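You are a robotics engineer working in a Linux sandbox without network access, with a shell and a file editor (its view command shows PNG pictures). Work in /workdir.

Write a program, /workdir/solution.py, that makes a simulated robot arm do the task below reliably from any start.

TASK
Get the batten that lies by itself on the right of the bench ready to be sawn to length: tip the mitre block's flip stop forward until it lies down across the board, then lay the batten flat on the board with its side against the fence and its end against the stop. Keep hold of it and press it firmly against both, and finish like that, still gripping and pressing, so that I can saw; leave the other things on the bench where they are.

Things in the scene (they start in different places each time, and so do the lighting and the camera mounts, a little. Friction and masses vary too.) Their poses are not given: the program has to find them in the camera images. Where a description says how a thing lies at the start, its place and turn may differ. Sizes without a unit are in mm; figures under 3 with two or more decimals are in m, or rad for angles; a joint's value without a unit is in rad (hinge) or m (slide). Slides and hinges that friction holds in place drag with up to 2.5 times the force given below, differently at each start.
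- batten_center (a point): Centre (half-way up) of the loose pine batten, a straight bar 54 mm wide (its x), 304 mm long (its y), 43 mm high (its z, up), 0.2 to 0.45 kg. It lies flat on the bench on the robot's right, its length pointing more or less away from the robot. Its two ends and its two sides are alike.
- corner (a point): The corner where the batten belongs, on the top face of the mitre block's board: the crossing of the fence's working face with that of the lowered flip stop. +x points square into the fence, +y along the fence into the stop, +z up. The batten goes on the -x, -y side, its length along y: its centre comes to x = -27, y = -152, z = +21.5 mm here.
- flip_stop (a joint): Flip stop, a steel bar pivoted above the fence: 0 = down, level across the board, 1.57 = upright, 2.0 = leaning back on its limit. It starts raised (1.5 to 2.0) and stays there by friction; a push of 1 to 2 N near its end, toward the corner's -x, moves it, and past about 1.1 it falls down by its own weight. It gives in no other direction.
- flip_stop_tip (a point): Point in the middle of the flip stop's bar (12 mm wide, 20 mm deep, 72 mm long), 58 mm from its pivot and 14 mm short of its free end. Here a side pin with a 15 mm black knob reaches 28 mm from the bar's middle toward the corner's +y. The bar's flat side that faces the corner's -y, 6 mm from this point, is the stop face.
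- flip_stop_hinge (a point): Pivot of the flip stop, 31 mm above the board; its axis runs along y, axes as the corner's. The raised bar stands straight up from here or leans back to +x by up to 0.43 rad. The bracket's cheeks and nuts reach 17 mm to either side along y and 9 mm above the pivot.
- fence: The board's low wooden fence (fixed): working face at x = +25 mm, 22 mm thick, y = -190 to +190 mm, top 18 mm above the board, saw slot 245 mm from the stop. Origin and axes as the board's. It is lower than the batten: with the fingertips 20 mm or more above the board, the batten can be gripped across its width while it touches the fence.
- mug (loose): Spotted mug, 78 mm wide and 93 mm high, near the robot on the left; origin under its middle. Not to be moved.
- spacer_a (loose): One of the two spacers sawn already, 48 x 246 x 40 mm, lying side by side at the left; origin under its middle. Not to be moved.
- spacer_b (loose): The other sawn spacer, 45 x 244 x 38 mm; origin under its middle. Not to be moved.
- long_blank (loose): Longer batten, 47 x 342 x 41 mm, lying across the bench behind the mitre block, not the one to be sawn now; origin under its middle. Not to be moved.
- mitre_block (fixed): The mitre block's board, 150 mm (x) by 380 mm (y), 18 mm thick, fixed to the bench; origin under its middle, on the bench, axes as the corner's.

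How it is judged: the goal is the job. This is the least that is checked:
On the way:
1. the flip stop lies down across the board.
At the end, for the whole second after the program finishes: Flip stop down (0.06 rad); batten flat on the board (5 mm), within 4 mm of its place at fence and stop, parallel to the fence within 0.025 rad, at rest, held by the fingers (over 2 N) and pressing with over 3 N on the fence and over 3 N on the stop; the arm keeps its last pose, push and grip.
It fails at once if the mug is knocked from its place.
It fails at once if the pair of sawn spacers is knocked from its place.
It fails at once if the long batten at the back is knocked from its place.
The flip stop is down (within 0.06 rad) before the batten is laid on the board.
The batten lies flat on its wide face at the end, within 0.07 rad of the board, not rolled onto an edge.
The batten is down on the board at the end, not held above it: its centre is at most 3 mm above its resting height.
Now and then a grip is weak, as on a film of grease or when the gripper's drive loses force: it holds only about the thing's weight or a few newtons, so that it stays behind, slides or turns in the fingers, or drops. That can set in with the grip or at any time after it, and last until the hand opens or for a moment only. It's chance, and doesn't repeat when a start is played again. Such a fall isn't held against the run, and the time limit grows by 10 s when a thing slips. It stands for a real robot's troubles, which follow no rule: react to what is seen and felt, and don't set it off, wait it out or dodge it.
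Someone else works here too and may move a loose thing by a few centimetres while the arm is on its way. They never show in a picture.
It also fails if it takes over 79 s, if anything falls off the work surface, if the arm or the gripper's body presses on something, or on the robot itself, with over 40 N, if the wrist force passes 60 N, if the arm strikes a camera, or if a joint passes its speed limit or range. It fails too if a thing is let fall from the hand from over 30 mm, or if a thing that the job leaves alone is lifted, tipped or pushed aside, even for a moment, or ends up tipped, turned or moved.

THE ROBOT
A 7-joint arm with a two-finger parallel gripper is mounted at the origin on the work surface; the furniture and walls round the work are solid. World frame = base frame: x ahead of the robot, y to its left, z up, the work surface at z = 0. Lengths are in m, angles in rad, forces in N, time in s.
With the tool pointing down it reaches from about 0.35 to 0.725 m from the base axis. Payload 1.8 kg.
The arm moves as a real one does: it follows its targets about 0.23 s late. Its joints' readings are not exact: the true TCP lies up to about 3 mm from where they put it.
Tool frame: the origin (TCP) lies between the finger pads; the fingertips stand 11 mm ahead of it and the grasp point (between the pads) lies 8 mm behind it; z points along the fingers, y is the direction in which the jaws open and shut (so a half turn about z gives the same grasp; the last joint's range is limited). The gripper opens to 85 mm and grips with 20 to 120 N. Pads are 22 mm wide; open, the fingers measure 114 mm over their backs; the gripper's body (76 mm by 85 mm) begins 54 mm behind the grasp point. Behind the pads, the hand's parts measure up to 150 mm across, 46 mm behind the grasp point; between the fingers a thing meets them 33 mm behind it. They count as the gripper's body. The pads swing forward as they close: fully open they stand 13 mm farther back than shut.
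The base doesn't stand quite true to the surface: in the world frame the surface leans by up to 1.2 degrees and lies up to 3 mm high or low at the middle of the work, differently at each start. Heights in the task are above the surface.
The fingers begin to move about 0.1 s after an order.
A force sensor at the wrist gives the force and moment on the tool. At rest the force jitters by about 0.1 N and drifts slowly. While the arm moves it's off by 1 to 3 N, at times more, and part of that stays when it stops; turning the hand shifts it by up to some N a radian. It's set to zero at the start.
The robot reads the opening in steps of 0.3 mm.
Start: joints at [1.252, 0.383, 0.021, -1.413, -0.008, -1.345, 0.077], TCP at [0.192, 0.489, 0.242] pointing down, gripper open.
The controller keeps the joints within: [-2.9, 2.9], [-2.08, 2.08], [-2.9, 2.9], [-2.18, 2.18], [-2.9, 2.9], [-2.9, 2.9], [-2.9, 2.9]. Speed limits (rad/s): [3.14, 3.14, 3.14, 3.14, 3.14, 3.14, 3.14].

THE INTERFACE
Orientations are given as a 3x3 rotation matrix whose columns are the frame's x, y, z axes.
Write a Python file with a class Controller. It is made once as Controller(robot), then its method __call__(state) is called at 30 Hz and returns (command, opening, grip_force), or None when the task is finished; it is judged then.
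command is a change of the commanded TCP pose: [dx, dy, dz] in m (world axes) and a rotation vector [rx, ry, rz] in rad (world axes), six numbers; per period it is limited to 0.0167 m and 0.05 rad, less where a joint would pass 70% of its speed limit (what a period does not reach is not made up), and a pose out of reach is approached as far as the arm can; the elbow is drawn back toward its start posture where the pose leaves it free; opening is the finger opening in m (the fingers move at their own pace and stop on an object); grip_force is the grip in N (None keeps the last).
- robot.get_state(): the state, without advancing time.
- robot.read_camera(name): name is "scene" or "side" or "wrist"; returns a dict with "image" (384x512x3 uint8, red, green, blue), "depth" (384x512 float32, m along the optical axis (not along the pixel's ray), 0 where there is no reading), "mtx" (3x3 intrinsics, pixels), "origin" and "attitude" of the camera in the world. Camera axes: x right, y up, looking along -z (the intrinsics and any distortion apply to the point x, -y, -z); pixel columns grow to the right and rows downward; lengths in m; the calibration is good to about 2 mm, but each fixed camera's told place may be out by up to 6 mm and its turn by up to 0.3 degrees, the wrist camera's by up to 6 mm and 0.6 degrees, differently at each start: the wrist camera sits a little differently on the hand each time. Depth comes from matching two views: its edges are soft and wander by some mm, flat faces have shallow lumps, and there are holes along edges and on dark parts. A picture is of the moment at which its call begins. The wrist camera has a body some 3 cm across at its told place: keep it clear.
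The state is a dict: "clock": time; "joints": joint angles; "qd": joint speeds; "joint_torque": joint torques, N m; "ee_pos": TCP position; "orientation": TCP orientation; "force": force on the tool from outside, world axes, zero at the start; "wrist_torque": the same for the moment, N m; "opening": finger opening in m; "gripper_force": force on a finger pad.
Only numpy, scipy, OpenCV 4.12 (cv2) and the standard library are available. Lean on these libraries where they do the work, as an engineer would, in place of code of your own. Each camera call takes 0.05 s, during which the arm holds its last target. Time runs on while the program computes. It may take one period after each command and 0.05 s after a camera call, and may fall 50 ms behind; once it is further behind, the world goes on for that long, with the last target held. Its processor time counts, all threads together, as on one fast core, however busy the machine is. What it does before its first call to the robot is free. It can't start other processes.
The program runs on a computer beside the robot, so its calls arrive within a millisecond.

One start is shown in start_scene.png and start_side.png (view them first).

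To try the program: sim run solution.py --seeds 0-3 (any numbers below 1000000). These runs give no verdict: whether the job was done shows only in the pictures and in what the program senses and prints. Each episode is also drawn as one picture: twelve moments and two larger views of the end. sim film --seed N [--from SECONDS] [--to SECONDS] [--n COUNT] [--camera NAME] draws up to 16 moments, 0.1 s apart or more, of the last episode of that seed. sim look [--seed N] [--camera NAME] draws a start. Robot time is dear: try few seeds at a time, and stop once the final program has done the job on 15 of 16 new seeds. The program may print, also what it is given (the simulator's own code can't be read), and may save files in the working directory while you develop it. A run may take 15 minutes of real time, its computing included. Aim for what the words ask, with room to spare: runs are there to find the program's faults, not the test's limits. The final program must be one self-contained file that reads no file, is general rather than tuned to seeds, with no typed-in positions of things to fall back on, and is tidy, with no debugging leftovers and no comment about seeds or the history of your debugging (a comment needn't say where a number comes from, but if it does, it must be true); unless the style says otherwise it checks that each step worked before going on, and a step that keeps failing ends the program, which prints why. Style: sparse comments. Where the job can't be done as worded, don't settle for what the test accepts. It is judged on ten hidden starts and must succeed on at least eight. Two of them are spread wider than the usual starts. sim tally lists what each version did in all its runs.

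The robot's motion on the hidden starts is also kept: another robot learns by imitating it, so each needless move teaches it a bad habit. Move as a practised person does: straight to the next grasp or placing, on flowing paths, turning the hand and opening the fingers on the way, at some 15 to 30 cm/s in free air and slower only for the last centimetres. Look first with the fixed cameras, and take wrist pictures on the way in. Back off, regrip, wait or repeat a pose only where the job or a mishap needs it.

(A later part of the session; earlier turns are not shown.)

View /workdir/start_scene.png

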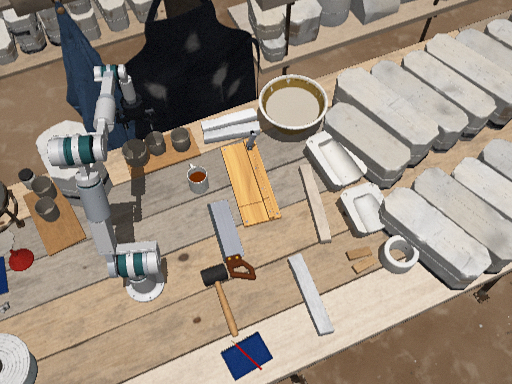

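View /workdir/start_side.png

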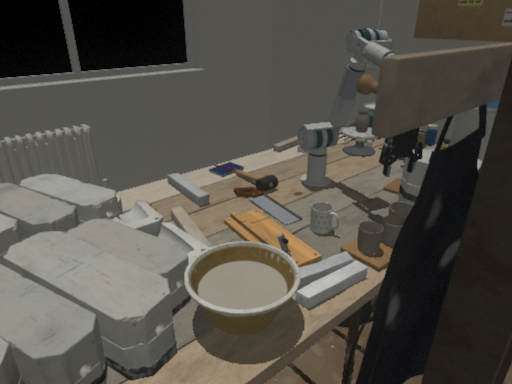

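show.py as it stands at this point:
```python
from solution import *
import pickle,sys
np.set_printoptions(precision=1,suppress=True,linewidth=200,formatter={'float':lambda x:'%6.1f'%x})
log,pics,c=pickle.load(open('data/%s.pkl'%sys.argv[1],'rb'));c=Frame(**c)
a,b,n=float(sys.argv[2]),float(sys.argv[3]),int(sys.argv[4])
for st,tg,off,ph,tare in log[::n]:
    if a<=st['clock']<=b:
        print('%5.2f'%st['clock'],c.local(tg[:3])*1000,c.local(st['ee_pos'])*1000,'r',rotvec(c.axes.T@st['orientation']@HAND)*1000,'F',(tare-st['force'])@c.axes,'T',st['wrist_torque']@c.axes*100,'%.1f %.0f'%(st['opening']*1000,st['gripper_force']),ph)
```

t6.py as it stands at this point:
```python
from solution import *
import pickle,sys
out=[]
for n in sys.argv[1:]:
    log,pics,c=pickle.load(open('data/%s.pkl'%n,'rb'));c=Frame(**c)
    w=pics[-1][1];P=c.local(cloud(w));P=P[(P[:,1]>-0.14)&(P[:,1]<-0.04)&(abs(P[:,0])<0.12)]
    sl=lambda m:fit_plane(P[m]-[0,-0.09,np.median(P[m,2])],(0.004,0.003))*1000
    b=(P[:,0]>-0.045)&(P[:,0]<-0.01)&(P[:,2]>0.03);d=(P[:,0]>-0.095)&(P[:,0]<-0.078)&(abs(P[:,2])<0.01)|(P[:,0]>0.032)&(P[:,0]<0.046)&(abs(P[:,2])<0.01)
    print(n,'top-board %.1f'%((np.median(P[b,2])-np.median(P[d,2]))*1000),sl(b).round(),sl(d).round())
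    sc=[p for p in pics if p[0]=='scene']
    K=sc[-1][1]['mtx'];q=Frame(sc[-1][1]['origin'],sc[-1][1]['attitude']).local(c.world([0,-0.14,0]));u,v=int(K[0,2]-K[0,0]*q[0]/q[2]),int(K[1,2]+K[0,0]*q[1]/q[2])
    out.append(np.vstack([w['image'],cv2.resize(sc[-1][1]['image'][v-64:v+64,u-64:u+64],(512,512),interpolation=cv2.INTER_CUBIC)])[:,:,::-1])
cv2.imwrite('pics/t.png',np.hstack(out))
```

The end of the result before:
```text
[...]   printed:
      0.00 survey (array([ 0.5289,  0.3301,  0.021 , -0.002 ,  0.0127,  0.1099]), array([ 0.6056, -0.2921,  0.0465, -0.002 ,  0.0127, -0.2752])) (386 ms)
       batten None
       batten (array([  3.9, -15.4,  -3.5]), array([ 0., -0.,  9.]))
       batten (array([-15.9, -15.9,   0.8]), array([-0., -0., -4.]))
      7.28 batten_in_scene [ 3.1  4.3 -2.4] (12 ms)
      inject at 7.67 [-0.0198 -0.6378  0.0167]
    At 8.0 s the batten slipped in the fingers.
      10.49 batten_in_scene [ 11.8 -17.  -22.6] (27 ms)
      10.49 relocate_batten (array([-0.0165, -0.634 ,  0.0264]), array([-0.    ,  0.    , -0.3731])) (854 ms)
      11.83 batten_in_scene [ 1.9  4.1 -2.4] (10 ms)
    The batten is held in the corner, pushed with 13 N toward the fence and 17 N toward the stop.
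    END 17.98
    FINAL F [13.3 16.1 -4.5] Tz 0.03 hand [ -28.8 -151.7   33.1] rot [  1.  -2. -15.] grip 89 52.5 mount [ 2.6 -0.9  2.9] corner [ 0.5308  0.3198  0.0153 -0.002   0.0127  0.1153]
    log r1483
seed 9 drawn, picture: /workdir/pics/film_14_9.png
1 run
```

```bash
cd /workdir; python3 show.py r1255 11.4 19 4; python3 show.py r976 8 18 6; python3 show.py r1483 7.5 12.5 5; python3 t6.py r976 r1255 r1483
```

View /workdir/pics/film_12_7.png

```text
11.47 [ -21.5 -136.9   31.9] [ -27.0 -158.6   29.6] r [  -3.8   10.2   -4.0] F [  12.1    5.0   -7.0] T [ -55.2  219.6   75.8] 52.5 90 press
11.60 [ -21.5 -132.2   32.1] [ -27.1 -157.5   29.6] r [  -3.0    8.6   -4.5] F [  13.2    5.7   -6.6] T [ -65.0  247.6   91.9] 52.5 89 press
11.73 [ -21.4 -127.6   32.2] [ -26.3 -151.0   29.2] r [   9.5    3.7  -15.0] F [  10.4    0.8   -2.8] T [ -96.8  183.5   39.8] 52.5 89 press
11.87 [ -21.2 -122.9   32.3] [ -26.2 -150.8   29.2] r [   3.4    2.1   -9.5] F [  12.6    6.9   -4.8] T [-117.9  225.4   32.2] 52.5 89 press
12.00 [ -21.3 -118.3   32.3] [ -26.1 -150.7   29.4] r [  -3.5    0.5   -3.9] F [  13.5    8.8   -4.2] T [-147.9  247.5   34.9] 52.5 89 press
12.13 [ -21.4 -114.6   32.4] [ -26.1 -149.8   29.3] r [  -6.1    0.1   -2.0] F [  14.5   10.5   -5.4] T [-179.6  267.2   38.6] 52.5 89 press
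12.27 [ -21.6 -111.4   32.5] [ -26.1 -148.3   29.3] r [  -5.7    0.1   -1.5] F [  14.6   11.8   -5.3] T [-197.4  276.0   40.9] 52.5 89 press
12.40 [ -21.8 -108.2   32.6] [ -26.1 -144.9   29.1] r [   0.4   -0.2   -2.3] F [  13.9   11.6   -4.8] T [-192.8  269.5   43.1] 52.5 89 press
12.53 [ -21.9 -105.0   32.7] [ -26.1 -141.0   29.1] r [   6.6   -0.7   -2.1] F [  13.9   10.9   -3.9] T [-186.9  262.8   43.3] 52.5 89 press
12.67 [ -26.1 -138.1   29.1] [ -26.1 -137.1   29.1] r [  11.4   -1.0   -1.7] F [  13.8   10.4   -4.3] T [-182.4  258.6   42.2] 52.5 89 let_go/wait
12.80 [ -26.1 -138.1   29.1] [ -26.3 -136.1   28.8] r [  15.9   -0.3   -7.8] F [  11.9    7.0   -5.7] T [-112.7  226.0   34.6] 52.5 89 let_go/wait
12.93 [ -26.1 -138.1   29.1] [ -26.5 -136.2   28.5] r [  16.8    1.3  -10.6] F [   6.5    3.1   -4.1] T [ -53.9  129.6   21.2] 52.5 89 let_go/wait
13.07 [ -26.1 -138.1   29.1] [ -26.6 -136.3   28.3] r [  16.0    1.7  -10.4] F [   3.9    1.4   -3.4] T [ -14.7   78.6   11.3] 55.6 2 let_go/wait
13.20 [ -26.1 -138.1   29.1] [ -22.8 -136.8   29.2] r [  14.1   -8.8   -8.1] F [   0.0   -0.2   -2.0] T [  -0.7   -1.4    4.2] 73.1 0 let_go/wait
13.33 [ -26.2 -138.0   33.8] [ -24.3 -137.7   29.1] r [  11.5   -3.6   -7.3] F [  -0.5   -0.2   -2.4] T [  -0.8   -0.9    4.1] 85.1 0 let_go/follow
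13.47 [ -26.2 -137.1   50.9] [ -25.6 -138.5   29.1] r [   9.5    0.7   -6.7] F [   0.0    0.1   -2.8] T [  -1.2   -0.7    3.9] 85.1 0 let_go/follow
13.60 [ -26.3 -132.7   76.0] [ -27.1 -139.4   36.2] r [   7.5    6.1   -6.9] F [  -0.2    0.4   -2.1] T [  -2.0   -0.8    3.7] 85.1 0 let_go/follow
13.73 [ -26.4 -124.4   98.4] [ -25.4 -139.0   55.7] r [   7.7    1.5   -9.0] F [   0.7    0.1   -2.5] T [  -2.6   -1.0    3.4] 85.1 0 let_go/follow
13.87 [ -26.4 -113.3  115.9] [ -24.2 -136.2   77.4] r [   6.4   -1.1  -12.3] F [   0.0    0.7   -3.4] T [  -3.7   -2.0    3.8] 85.1 0 let_go/follow
14.00 [ -26.4 -101.5  127.9] [ -24.4 -126.7   97.2] r [   8.4   -1.5  -11.3] F [  -0.3    0.1   -3.1] T [  -0.5   -1.6    4.0] 85.1 0 let_go/follow
14.13 [ -26.4  -98.4  130.4] [ -24.7 -115.4  113.4] r [   9.1   -1.9   -9.3] F [   0.8    0.1   -3.2] T [  -2.5   -1.6    3.5] 85.1 0 let_go/wait
14.60 [ -26.7 -118.0  124.5] [ -26.6  -98.2  129.9] r [  10.7   -2.5   -0.1] F [  -0.5   -0.4    0.4] T [  -0.5   -0.8    2.9] 85.1 0 grasp/follow
14.73 [ -26.5 -140.7  110.6] [ -26.1  -97.9  130.0] r [  19.0   -6.1    3.0] F [   0.3   -2.2    0.1] T [  13.7    4.6    3.5] 85.1 0 grasp/follow
14.92 [ -26.2 -146.9   73.4] [ -25.0 -126.8  118.2] r [   6.1   -6.8   -6.9] F [   0.0    0.2    0.2] T [   0.4    0.4    4.1] 85.1 0 grasp/follow
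15.05 [ -26.0 -146.9   56.4] [ -24.4 -144.7  100.4] r [  -3.1   -5.6  -18.6] F [   0.3    0.4    0.4] T [  -8.2    1.1    4.5] 85.1 0 grasp/follow
15.23 [ -26.1 -146.9   40.8] [ -25.7 -145.0   72.7] r [   0.0   -2.9  -11.2] F [   0.0   -0.0    0.2] T [  -3.4   -0.5    3.8] 85.1 0 grasp/follow
15.37 [ -26.1 -146.9   33.0] [ -26.7 -144.7   55.3] r [   1.2    0.1   -5.9] F [  -0.2   -0.8    1.5] T [   0.6   -0.8    3.9] 85.1 0 grasp/follow
15.50 [ -26.1 -146.9   29.8] [ -27.1 -145.1   42.1] r [   0.7    2.0   -1.8] F [  -0.2   -0.6   -0.0] T [  -0.8    0.0    3.2] 85.1 0 grasp/wait
15.63 [ -26.1 -146.9   29.8] [ -27.3 -145.8   33.9] r [   0.4    2.8   -0.4] F [  -0.4   -0.6    0.3] T [  -1.6   -0.4    3.7] 85.1 0 grasp/close
15.82 [ -26.1 -146.9   29.8] [ -27.0 -146.5   29.8] r [   0.3    2.2   -0.1] F [  -0.2   -0.3    0.4] T [  -1.2   -0.8    2.6] 70.7 0 grasp/close
15.95 [ -26.1 -147.0   30.5] [ -27.3 -146.7   29.7] r [   0.1    2.8    0.9] F [   0.0    0.0    0.0] T [  -9.3   50.8    9.2] 52.5 90 carry/follow
16.13 [ -28.9 -155.0   34.8] [ -27.3 -146.8   29.5] r [   0.2    2.8    2.2] F [  -0.5   -0.7   -4.1] T [  14.2   33.9   14.6] 52.5 90 carry/follow
16.27 [ -30.7 -160.4   35.1] [ -27.4 -147.4   29.1] r [   5.3    0.5    2.3] F [  -2.2   -2.3    1.6] T [  28.3    7.8   15.1] 53.2 52 carry/follow
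16.45 [ -32.0 -164.0   35.0] [ -30.3 -159.6   30.5] r [  -2.1    3.8   -2.8] F [  -2.3   -0.5    6.3] T [   0.3    0.8    2.2] 53.2 48 carry/follow
16.58 [ -32.0 -164.0   35.0] [ -30.6 -166.4   33.0] r [  -6.0    1.8   -6.4] F [  -2.4    1.1    5.9] T [ -14.2   -3.4    3.6] 53.2 48 carry/wait
16.72 [ -32.0 -164.0   35.0] [ -32.1 -164.1   34.3] r [  -0.2    2.0   -4.6] F [  -2.4   -0.6    6.1] T [   1.8    1.3    3.3] 53.2 48 carry/wait
16.90 [ -30.4 -162.4   33.9] [ -32.6 -161.9   35.2] r [   1.7    0.4    1.5] F [   0.3   -1.0    0.5] T [   9.3    1.1    3.8] 53.2 48 press
17.03 [ -28.8 -160.8   32.9] [ -32.2 -162.9   35.2] r [   0.6   -0.3    0.7] F [   0.1   -0.6    0.6] T [   3.7   -0.1    2.7] 53.2 48 press
17.17 [ -27.2 -159.2   31.8] [ -32.0 -163.0   35.4] r [  -0.3    0.4   -0.6] F [   0.2   -0.4   -0.0] T [  -0.0    0.4    3.5] 53.2 48 press
17.30 [ -25.6 -157.6   30.7] [ -30.0 -161.6   34.4] r [  -1.2    0.7   -0.6] F [  -0.1   -0.1    0.5] T [   0.5   -2.6    3.5] 53.2 48 press
17.43 [ -24.0 -156.0   29.7] [ -27.8 -159.0   32.8] r [  -0.5   -0.2    1.5] F [  -0.5   -0.5    0.1] T [   1.9    4.4    8.2] 53.2 48 press
17.57 [ -22.5 -154.4   29.0] [ -27.2 -156.6   31.0] r [  -1.0    2.2    3.4] F [   2.6    0.3   -0.2] T [ -10.1   46.3   17.3] 53.2 47 press
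17.70 [ -21.5 -151.3   28.8] [ -27.1 -154.6   29.9] r [  -0.9    5.6    2.7] F [   7.9    0.9   -4.9] T [ -24.4  132.0   17.3] 53.2 48 press
17.83 [ -21.0 -146.6   29.0] [ -27.1 -153.9   29.3] r [  -3.5    8.2    2.4] F [   9.9    2.3   -5.5] T [ -45.3  175.6   19.3] 53.2 49 press
17.97 [ -20.7 -141.9   29.1] [ -27.0 -151.8   28.6] r [  -4.4    9.1    2.0] F [  10.4    3.3   -4.9] T [ -57.1  191.6   20.3] 53.2 50 press
18.10 [ -20.4 -137.3   29.1] [ -27.0 -149.8   28.2] r [  -3.2    9.5    0.9] F [  10.8    3.1   -4.1] T [ -59.5  198.5   26.3] 53.2 48 press
18.23 [ -20.1 -132.6   29.1] [ -27.0 -147.5   28.0] r [  -1.1    9.2   -0.0] F [  10.3    4.0   -3.4] T [ -62.8  195.7   28.6] 53.2 48 press
18.37 [ -19.7 -127.9   29.0] [ -27.0 -142.2   27.7] r [   5.1    7.1   -0.1] F [  10.8    3.3   -3.7] T [ -62.5  201.6   28.2] 53.2 48 press
18.50 [ -27.0 -138.6   27.6] [ -27.0 -137.4   27.5] r [   9.6    5.2    0.0] F [  11.1    3.2   -3.6] T [ -61.7  207.4   29.8] 53.2 48 let_go/wait
18.63 [ -27.0 -138.6   27.6] [ -27.1 -134.4   27.5] r [  11.0    3.6    2.5] F [   7.3    2.1   -1.2] T [ -44.9  142.4   17.7] 53.2 48 let_go/wait
18.77 [ -27.0 -138.6   27.6] [ -27.2 -133.3   27.6] r [  11.6    3.3    4.0] F [   3.7    0.8    0.5] T [ -20.1   70.8    5.2] 53.2 47 let_go/wait
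18.90 [ -27.0 -138.6   27.6] [ -26.4 -133.6   27.9] r [  11.8    1.6    4.2] F [   0.4   -1.5   -2.1] T [   6.0    3.3    2.8] 56.6 0 let_go/wait
 8.18 [ -36.5 -338.5   59.0] [ -20.3 -399.7   63.5] r [   0.1    4.6   19.3] F [   1.2    0.1    8.9] T [   4.7    5.2   -0.1] 52.8 59 carry/follow
 8.43 [ -38.0 -301.4   56.0] [ -33.0 -344.7   60.8] r [  -0.5   -0.2    3.1] F [   0.2   -0.8    4.8] T [   4.5    0.7   -0.7] 55.6 0 let_go/wait
 8.62 [ -38.0 -301.4   56.0] [ -36.6 -312.4   58.5] r [  -1.5   -3.9    3.1] F [  -0.2   -0.2    4.1] T [   2.8    1.1    0.7] 55.6 0 let_go/wait
 8.82 [ -38.0 -301.5   50.0] [ -37.0 -305.1   57.5] r [  -1.8   -7.7    1.7] F [   0.3   -0.7    0.0] T [   0.8    1.6    1.0] 55.6 0 let_go
 9.03 [ -38.1 -301.6   44.0] [ -38.0 -302.6   52.1] r [  -1.4   -3.3   -3.9] F [   0.5   -1.7   -4.1] T [  18.4    9.0   -0.9] 55.6 2 let_go
 9.22 [ -38.4 -299.9   48.9] [ -38.4 -299.9   48.7] r [   2.1   -1.0   -2.7] F [   4.3   -3.3  -22.8] T [  49.5  140.1   -4.0] 55.6 11 let_go/wait
 9.43 [ -38.4 -299.9   48.9] [ -39.2 -301.4   46.1] r [  -1.4    0.2   -1.1] F [   1.3   -0.4    0.7] T [  -1.3    6.5   -1.4] 77.5 0 let_go/wait
 9.62 [ -38.3 -299.2   60.5] [ -39.0 -300.1   46.1] r [   0.2   -0.5   -0.2] F [   0.7   -1.2   -0.4] T [   2.3   -1.0   -0.6] 85.1 0 let_go/follow
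 9.82 [ -38.1 -290.4   94.5] [ -42.6 -299.7   55.5] r [  -0.6   12.0   -0.7] F [   0.7   -0.3    0.6] T [  -0.2   -0.4    0.8] 85.1 0 let_go/follow
10.03 [ -37.9 -271.6  120.3] [ -37.8 -291.8   84.5] r [   2.4   -1.0   -2.3] F [   0.6   -1.4    0.2] T [  -0.8    0.0   -0.5] 85.1 0 let_go/follow
10.22 [ -37.8 -258.3  130.1] [ -37.3 -275.6  110.4] r [   3.4   -2.4   -1.9] F [   0.8   -1.7    0.6] T [   1.1    0.8    0.2] 85.1 0 let_go/wait
10.53 [ -38.0 -282.6  130.4] [ -37.5 -260.6  127.8] r [   4.1   -2.6   -0.3] F [  -0.5    0.3   -0.2] T [   3.4    0.3   -0.0] 85.1 0 grasp/follow
10.78 [ -38.4 -341.9  122.9] [ -35.3 -284.1  132.4] r [  26.9  -10.5   27.7] F [   0.0    0.5   -0.3] T [   1.1    2.6    0.4] 85.1 0 grasp/follow
10.97 [ -38.0 -360.6   88.2] [ -34.8 -324.7  126.2] r [  57.0  -18.6   66.2] F [  -1.1    1.0    0.6] T [  -8.8    0.2   -0.5] 85.1 0 grasp/follow
11.22 [ -37.6 -356.3   53.0] [ -36.1 -360.4   95.2] r [  80.8  -26.2   72.3] F [   0.8    0.8   -0.1] T [  -2.6    2.7   -0.2] 85.1 0 grasp/follow
11.47 [ -37.5 -354.5   33.9] [ -37.0 -355.4   60.8] r [  91.1  -24.6   85.9] F [  -0.2    0.6   -0.3] T [  -4.8    2.6    0.2] 85.1 0 grasp/follow
11.68 [ -37.4 -353.9   27.8] [ -38.3 -353.4   39.4] r [  94.5  -24.6   76.9] F [  -0.2    0.1   -0.1] T [   0.1    2.5    0.0] 85.1 0 grasp/wait
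11.93 [ -37.4 -353.9   27.8] [ -39.1 -353.8   27.7] r [  92.4  -23.7   73.4] F [  -0.6    0.6   -0.0] T [  -5.5    3.0    0.3] 75.1 0 grasp/close
12.18 [ -37.4 -353.4   35.3] [ -37.9 -354.0   26.6] r [  91.0  -27.2   75.0] F [  -0.1    0.9   -2.3] T [  13.0    9.4    0.5] 52.5 89 carry/follow
12.38 [ -37.5 -341.7   60.3] [ -42.1 -353.7   28.1] r [  91.3  -15.1   71.4] F [   0.6    0.7   12.3] T [ -16.0    2.0    0.9] 52.5 87 carry/follow
12.62 [ -38.5 -294.0   63.5] [ -38.4 -338.3   52.6] r [  70.8  -17.2   49.9] F [  -0.2   -1.0    9.8] T [   0.8    2.1   -1.0] 52.5 87 carry/follow
12.82 [ -38.0 -244.4   55.9] [ -38.9 -304.9   60.6] r [  33.6   -5.2   21.3] F [   0.1    0.2    9.4] T [  -5.0    0.4    1.0] 52.5 87 carry/follow
13.07 [ -36.1 -191.2   46.2] [ -37.3 -246.9   56.7] r [  11.5   -5.4    1.1] F [   0.1    1.1   10.1] T [   0.7    1.0    0.2] 52.5 87 carry/follow
13.28 [ -32.8 -166.8   40.6] [ -36.1 -207.6   49.9] r [   1.9   -1.0   -8.7] F [  -0.4    1.1   10.7] T [  -1.2    0.1    0.3] 52.5 87 carry/follow
13.53 [ -32.0 -164.0   39.0] [ -32.8 -173.6   42.7] r [  -2.4   -3.7    0.2] F [  -0.0    1.1   11.0] T [  -1.9   -3.6    0.2] 52.5 87 carry/wait
13.72 [ -32.0 -164.0   39.0] [ -31.9 -166.1   40.2] r [  -3.1   -1.8    1.5] F [   0.5    0.8   11.1] T [   1.7    0.5    0.0] 52.5 87 carry/regrip/wait
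13.93 [ -32.0 -164.0   39.0] [ -30.6 -164.5   40.4] r [  -3.9   -3.4    2.8] F [   0.2    1.1    8.0] T [   1.0    0.5   -0.5] 67.9 0 carry/regrip/wait
14.12 [ -32.0 -164.0   34.2] [ -31.0 -163.4   39.7] r [  -3.0   -2.4    3.8] F [   0.1    0.5    7.6] T [   0.6    0.7   -0.5] 67.9 0 carry/regrip/follow
14.32 [ -32.0 -164.0   31.0] [ -30.0 -161.7   36.4] r [   0.1   -4.2    3.9] F [  -0.1    0.6    7.6] T [   3.7   -3.0   -0.0] 67.9 0 carry/regrip/wait
14.53 [ -32.0 -164.0   31.0] [ -31.9 -162.1   32.2] r [  -0.2   -0.5    3.4] F [   0.5    0.4    8.1] T [   2.2    0.7    0.6] 67.9 0 carry/regrip/close
14.78 [ -32.0 -164.0   34.0] [ -32.7 -163.0   32.0] r [  -0.8    2.4    4.7] F [   0.2   -0.7   -3.4] T [  26.1   30.9    0.0] 52.1 89 carry/regrip/wait
14.97 [ -32.0 -164.0   34.0] [ -32.7 -163.0   32.0] r [  -0.0    2.5    4.7] F [   0.2   -0.7   -2.7] T [  29.4   21.1    0.4] 52.1 89 carry/regrip/wait
15.22 [ -30.8 -162.8   33.2] [ -32.7 -162.9   32.0] r [   0.5    2.5    4.7] F [  -0.0   -0.3    0.7] T [  25.8   17.5    0.2] 52.1 89 press
15.43 [ -28.4 -160.4   31.6] [ -32.7 -162.9   32.0] r [  -0.0    2.6    4.7] F [   0.0    0.1    1.2] T [  20.2   15.9    0.3] 52.1 89 press
15.62 [ -26.3 -158.0   30.4] [ -32.1 -162.8   32.0] r [  -2.1    4.0    1.5] F [   3.3    2.3   -2.0] T [  -6.6   48.4    0.4] 52.1 89 press
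15.82 [ -24.6 -154.8   30.6] [ -30.2 -162.2   32.0] r [  -2.2    3.4  -10.0] F [   6.1    3.8   -7.3] T [ -38.8  108.4  -25.7] 52.1 90 press
16.02 [ -23.5 -147.8   31.1] [ -29.1 -161.8   32.0] r [  -0.4    4.3  -16.5] F [   9.5    4.2   -9.2] T [ -57.5  148.6  -34.2] 52.1 90 press
16.23 [ -23.4 -140.8   31.9] [ -29.1 -161.8   32.0] r [  -2.4    7.0  -17.5] F [  14.3    7.2  -11.2] T [-102.4  222.5   -7.1] 52.1 90 press
16.43 [ -24.0 -134.2   33.0] [ -29.0 -161.7   32.0] r [  -1.4    9.0  -17.7] F [  16.9    9.6  -12.7] T [-147.9  285.1    0.8] 52.1 90 press
16.62 [ -24.5 -128.6   33.7] [ -29.0 -157.5   32.0] r [   0.9    6.1  -17.7] F [  13.6    8.7   -7.4] T [-141.2  226.0    1.7] 52.1 90 press
16.82 [ -24.2 -121.6   33.9] [ -29.0 -150.3   32.0] r [   9.6    2.0  -17.8] F [   9.6    7.3   -3.9] T [-145.3  230.2    4.2] 52.1 89 press
17.02 [ -24.1 -116.7   34.1] [ -29.0 -150.1   32.0] r [   2.1    1.1  -17.6] F [  14.8   13.4   -8.1] T [-225.0  346.9    0.5] 52.1 90 press
17.23 [ -24.9 -115.8   34.8] [ -29.0 -150.1   32.0] r [  -2.2    1.2  -17.7] F [  17.7   16.6  -10.0] T [-273.3  395.6    0.5] 52.1 90 press
17.43 [ -25.6 -116.1   35.5] [ -29.0 -150.1   32.0] r [  -2.8    1.0  -17.7] F [  16.8   17.5   -9.2] T [-282.5  397.8    1.0] 52.1 90 press
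17.62 [ -26.4 -116.7   36.1] [ -29.0 -150.1   32.0] r [  -2.6    1.1  -17.7] F [  16.7   17.7   -9.4] T [-286.5  392.6    0.1] 52.1 90 press
17.82 [ -27.1 -117.3   36.5] [ -29.0 -150.0   32.0] r [  -2.2    0.9  -17.6] F [  15.6   18.0   -5.1] T [-292.1  375.4    0.7] 52.1 90 press
 7.71 [ -20.3 -637.5   27.9] [ -19.7 -637.8   16.6] r [  -0.6    3.4 -389.0] F [   0.2   -0.9   -6.2] T [  23.0   -5.1   -1.0] 52.5 89 carry/follow
 7.88 [ -22.0 -626.1   48.4] [ -20.5 -636.6   17.6] r [   2.9    5.1 -387.5] F [  -0.7    0.5    6.5] T [  -3.5   -5.9    0.3] 52.5 89 carry/follow
 8.09 [ -23.6 -613.9   56.6] [ -22.9 -628.0   42.0] r [  -0.2    1.5 -362.6] F [   0.3    0.6    3.8] T [  -1.6    1.3   -0.3] 52.5 89 let_go/wait
 8.26 [ -23.6 -613.9   56.6] [ -22.5 -616.2   52.3] r [   2.2    1.6 -332.7] F [  -0.9    0.7    3.6] T [   1.6    0.5   -0.2] 52.5 89 let_go/wait
 8.43 [ -23.6 -613.9   52.6] [ -21.7 -612.0   55.2] r [   2.2    0.0 -320.0] F [  -0.1   -0.6    0.2] T [   4.3   -2.1   -1.3] 52.5 89 let_go
 8.59 [ -23.5 -613.9   47.6] [ -23.6 -613.9   54.0] r [  -0.1    0.3 -319.6] F [   0.3   -0.7   -0.3] T [   0.1    1.0   -1.1] 52.5 89 let_go
 8.76 [ -23.5 -613.9   42.6] [ -24.2 -616.0   52.4] r [  -2.0   -3.7 -321.5] F [  -0.3   -0.6   -0.3] T [   0.6   -0.8   -0.4] 52.5 89 let_go
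 8.93 [ -23.4 -613.9   37.6] [ -23.3 -614.9   47.8] r [  -1.4   -4.6 -319.9] F [  -0.8   -0.4   -0.1] T [   1.2   -0.1   -0.1] 52.5 89 let_go
 9.09 [ -23.3 -613.9   32.6] [ -23.0 -613.8   40.9] r [   0.1   -2.0 -319.4] F [   0.1   -0.1    0.1] T [   0.7   -0.5    0.5] 52.5 89 let_go
 9.26 [ -23.3 -613.9   27.6] [ -22.9 -614.1   37.0] r [  -1.6   -1.2 -308.8] F [   1.5   -2.0   -9.9] T [  29.8   11.6    2.0] 52.5 89 let_go
 9.43 [ -22.6 -614.3   36.9] [ -21.9 -614.7   36.3] r [  -8.0   -1.9 -305.0] F [   3.8   -1.5  -10.2] T [  15.3   28.7    0.2] 59.0 5 let_go/wait
 9.59 [ -22.6 -614.3   36.9] [ -23.1 -615.1   34.1] r [  -3.7   -1.3 -314.7] F [   0.2    0.5   -0.6] T [  -3.6    1.4   -0.6] 82.0 0 let_go/wait
 9.76 [ -22.6 -613.9   48.6] [ -22.6 -613.8   33.7] r [  -0.5   -1.0 -312.1] F [  -0.2    0.0   -0.5] T [  -0.7   -0.0    0.5] 85.1 0 let_go/follow
 9.93 [ -21.7 -609.7   77.4] [ -25.9 -611.4   38.1] r [   5.1   10.2 -311.2] F [  -0.2   -0.6    0.7] T [   1.4    0.2    0.3] 85.1 0 let_go/follow
10.09 [ -18.5 -598.8  104.8] [ -23.7 -612.4   63.0] r [  -1.6    2.1 -311.2] F [   0.8    0.3    0.0] T [  -1.9   -0.1   -0.3] 85.1 0 let_go/follow
10.26 [ -14.1 -584.2  123.3] [ -19.5 -604.7   90.8] r [  -2.6   -4.3 -311.4] F [  -0.8   -0.3   -0.1] T [   0.3    0.4   -0.7] 85.1 0 let_go/follow
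10.43 [ -11.6 -576.2  129.9] [ -15.1 -591.1  112.6] r [  -1.9   -5.1 -309.3] F [  -0.7    0.1   -0.2] T [   0.7   -0.3   -0.4] 85.1 0 let_go/wait
10.78 [ -14.1 -600.0  120.4] [ -11.0 -576.5  128.6] r [  -3.5   -2.2 -304.9] F [  -0.1    1.0    0.4] T [  -0.9    1.7    0.1] 85.1 0 grasp/follow
10.95 [ -17.8 -631.5   99.5] [ -11.5 -588.2  127.5] r [  -1.4   -4.8 -321.8] F [  -1.1    0.6   -0.6] T [   3.9   -1.1   -0.5] 85.1 0 grasp/follow
11.17 [ -18.5 -637.7   57.7] [ -19.0 -626.2  105.1] r [ -11.2   -1.3 -363.2] F [   0.7    2.4   -1.5] T [ -11.2    6.7   -1.4] 85.1 0 grasp/follow
11.38 [ -19.1 -637.5   33.6] [ -16.8 -636.1   68.9] r [  -2.1   -4.9 -377.0] F [  -0.1    1.6    0.4] T [   0.6    0.3    0.6] 85.1 0 grasp/follow
11.60 [ -19.4 -637.4   19.6] [ -18.3 -636.3   40.4] r [   0.9   -0.2 -380.5] F [   0.7    1.5    0.4] T [   1.1   -0.9    1.3] 85.1 0 grasp/follow
11.77 [ -19.4 -637.4   16.9] [ -19.1 -636.5   27.0] r [   1.2    0.7 -384.0] F [  -0.4    0.7    0.8] T [   0.2    0.5   -0.3] 85.1 0 grasp/wait
11.98 [ -19.4 -637.4   16.9] [ -20.0 -637.2   18.7] r [   0.1    1.5 -386.3] F [  -0.5    0.8    0.3] T [   1.4   -1.3    0.4] 75.1 0 grasp/close
12.15 [ -19.4 -637.3   17.7] [ -20.1 -638.0   17.8] r [  -1.4    0.3 -384.2] F [   0.0    0.0    0.0] T [  10.9   -5.0   -1.2] 52.5 90 carry/follow
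12.37 [ -20.5 -630.9   40.9] [ -20.2 -638.0   17.7] r [  -2.4    1.1 -384.2] F [  -1.4    2.1    1.5] T [  -8.2  -33.6    0.0] 52.5 90 carry/follow
r976 top-board 43.2 [ 37. -19.   0.] [ 6. -7.  0.]
r1255 top-board 42.6 [ 36. -13.   1.] [ 5. -0.  0.]
r1483 top-board 42.9 [ 35. -15.   1.] [4. 1. 0.]
```

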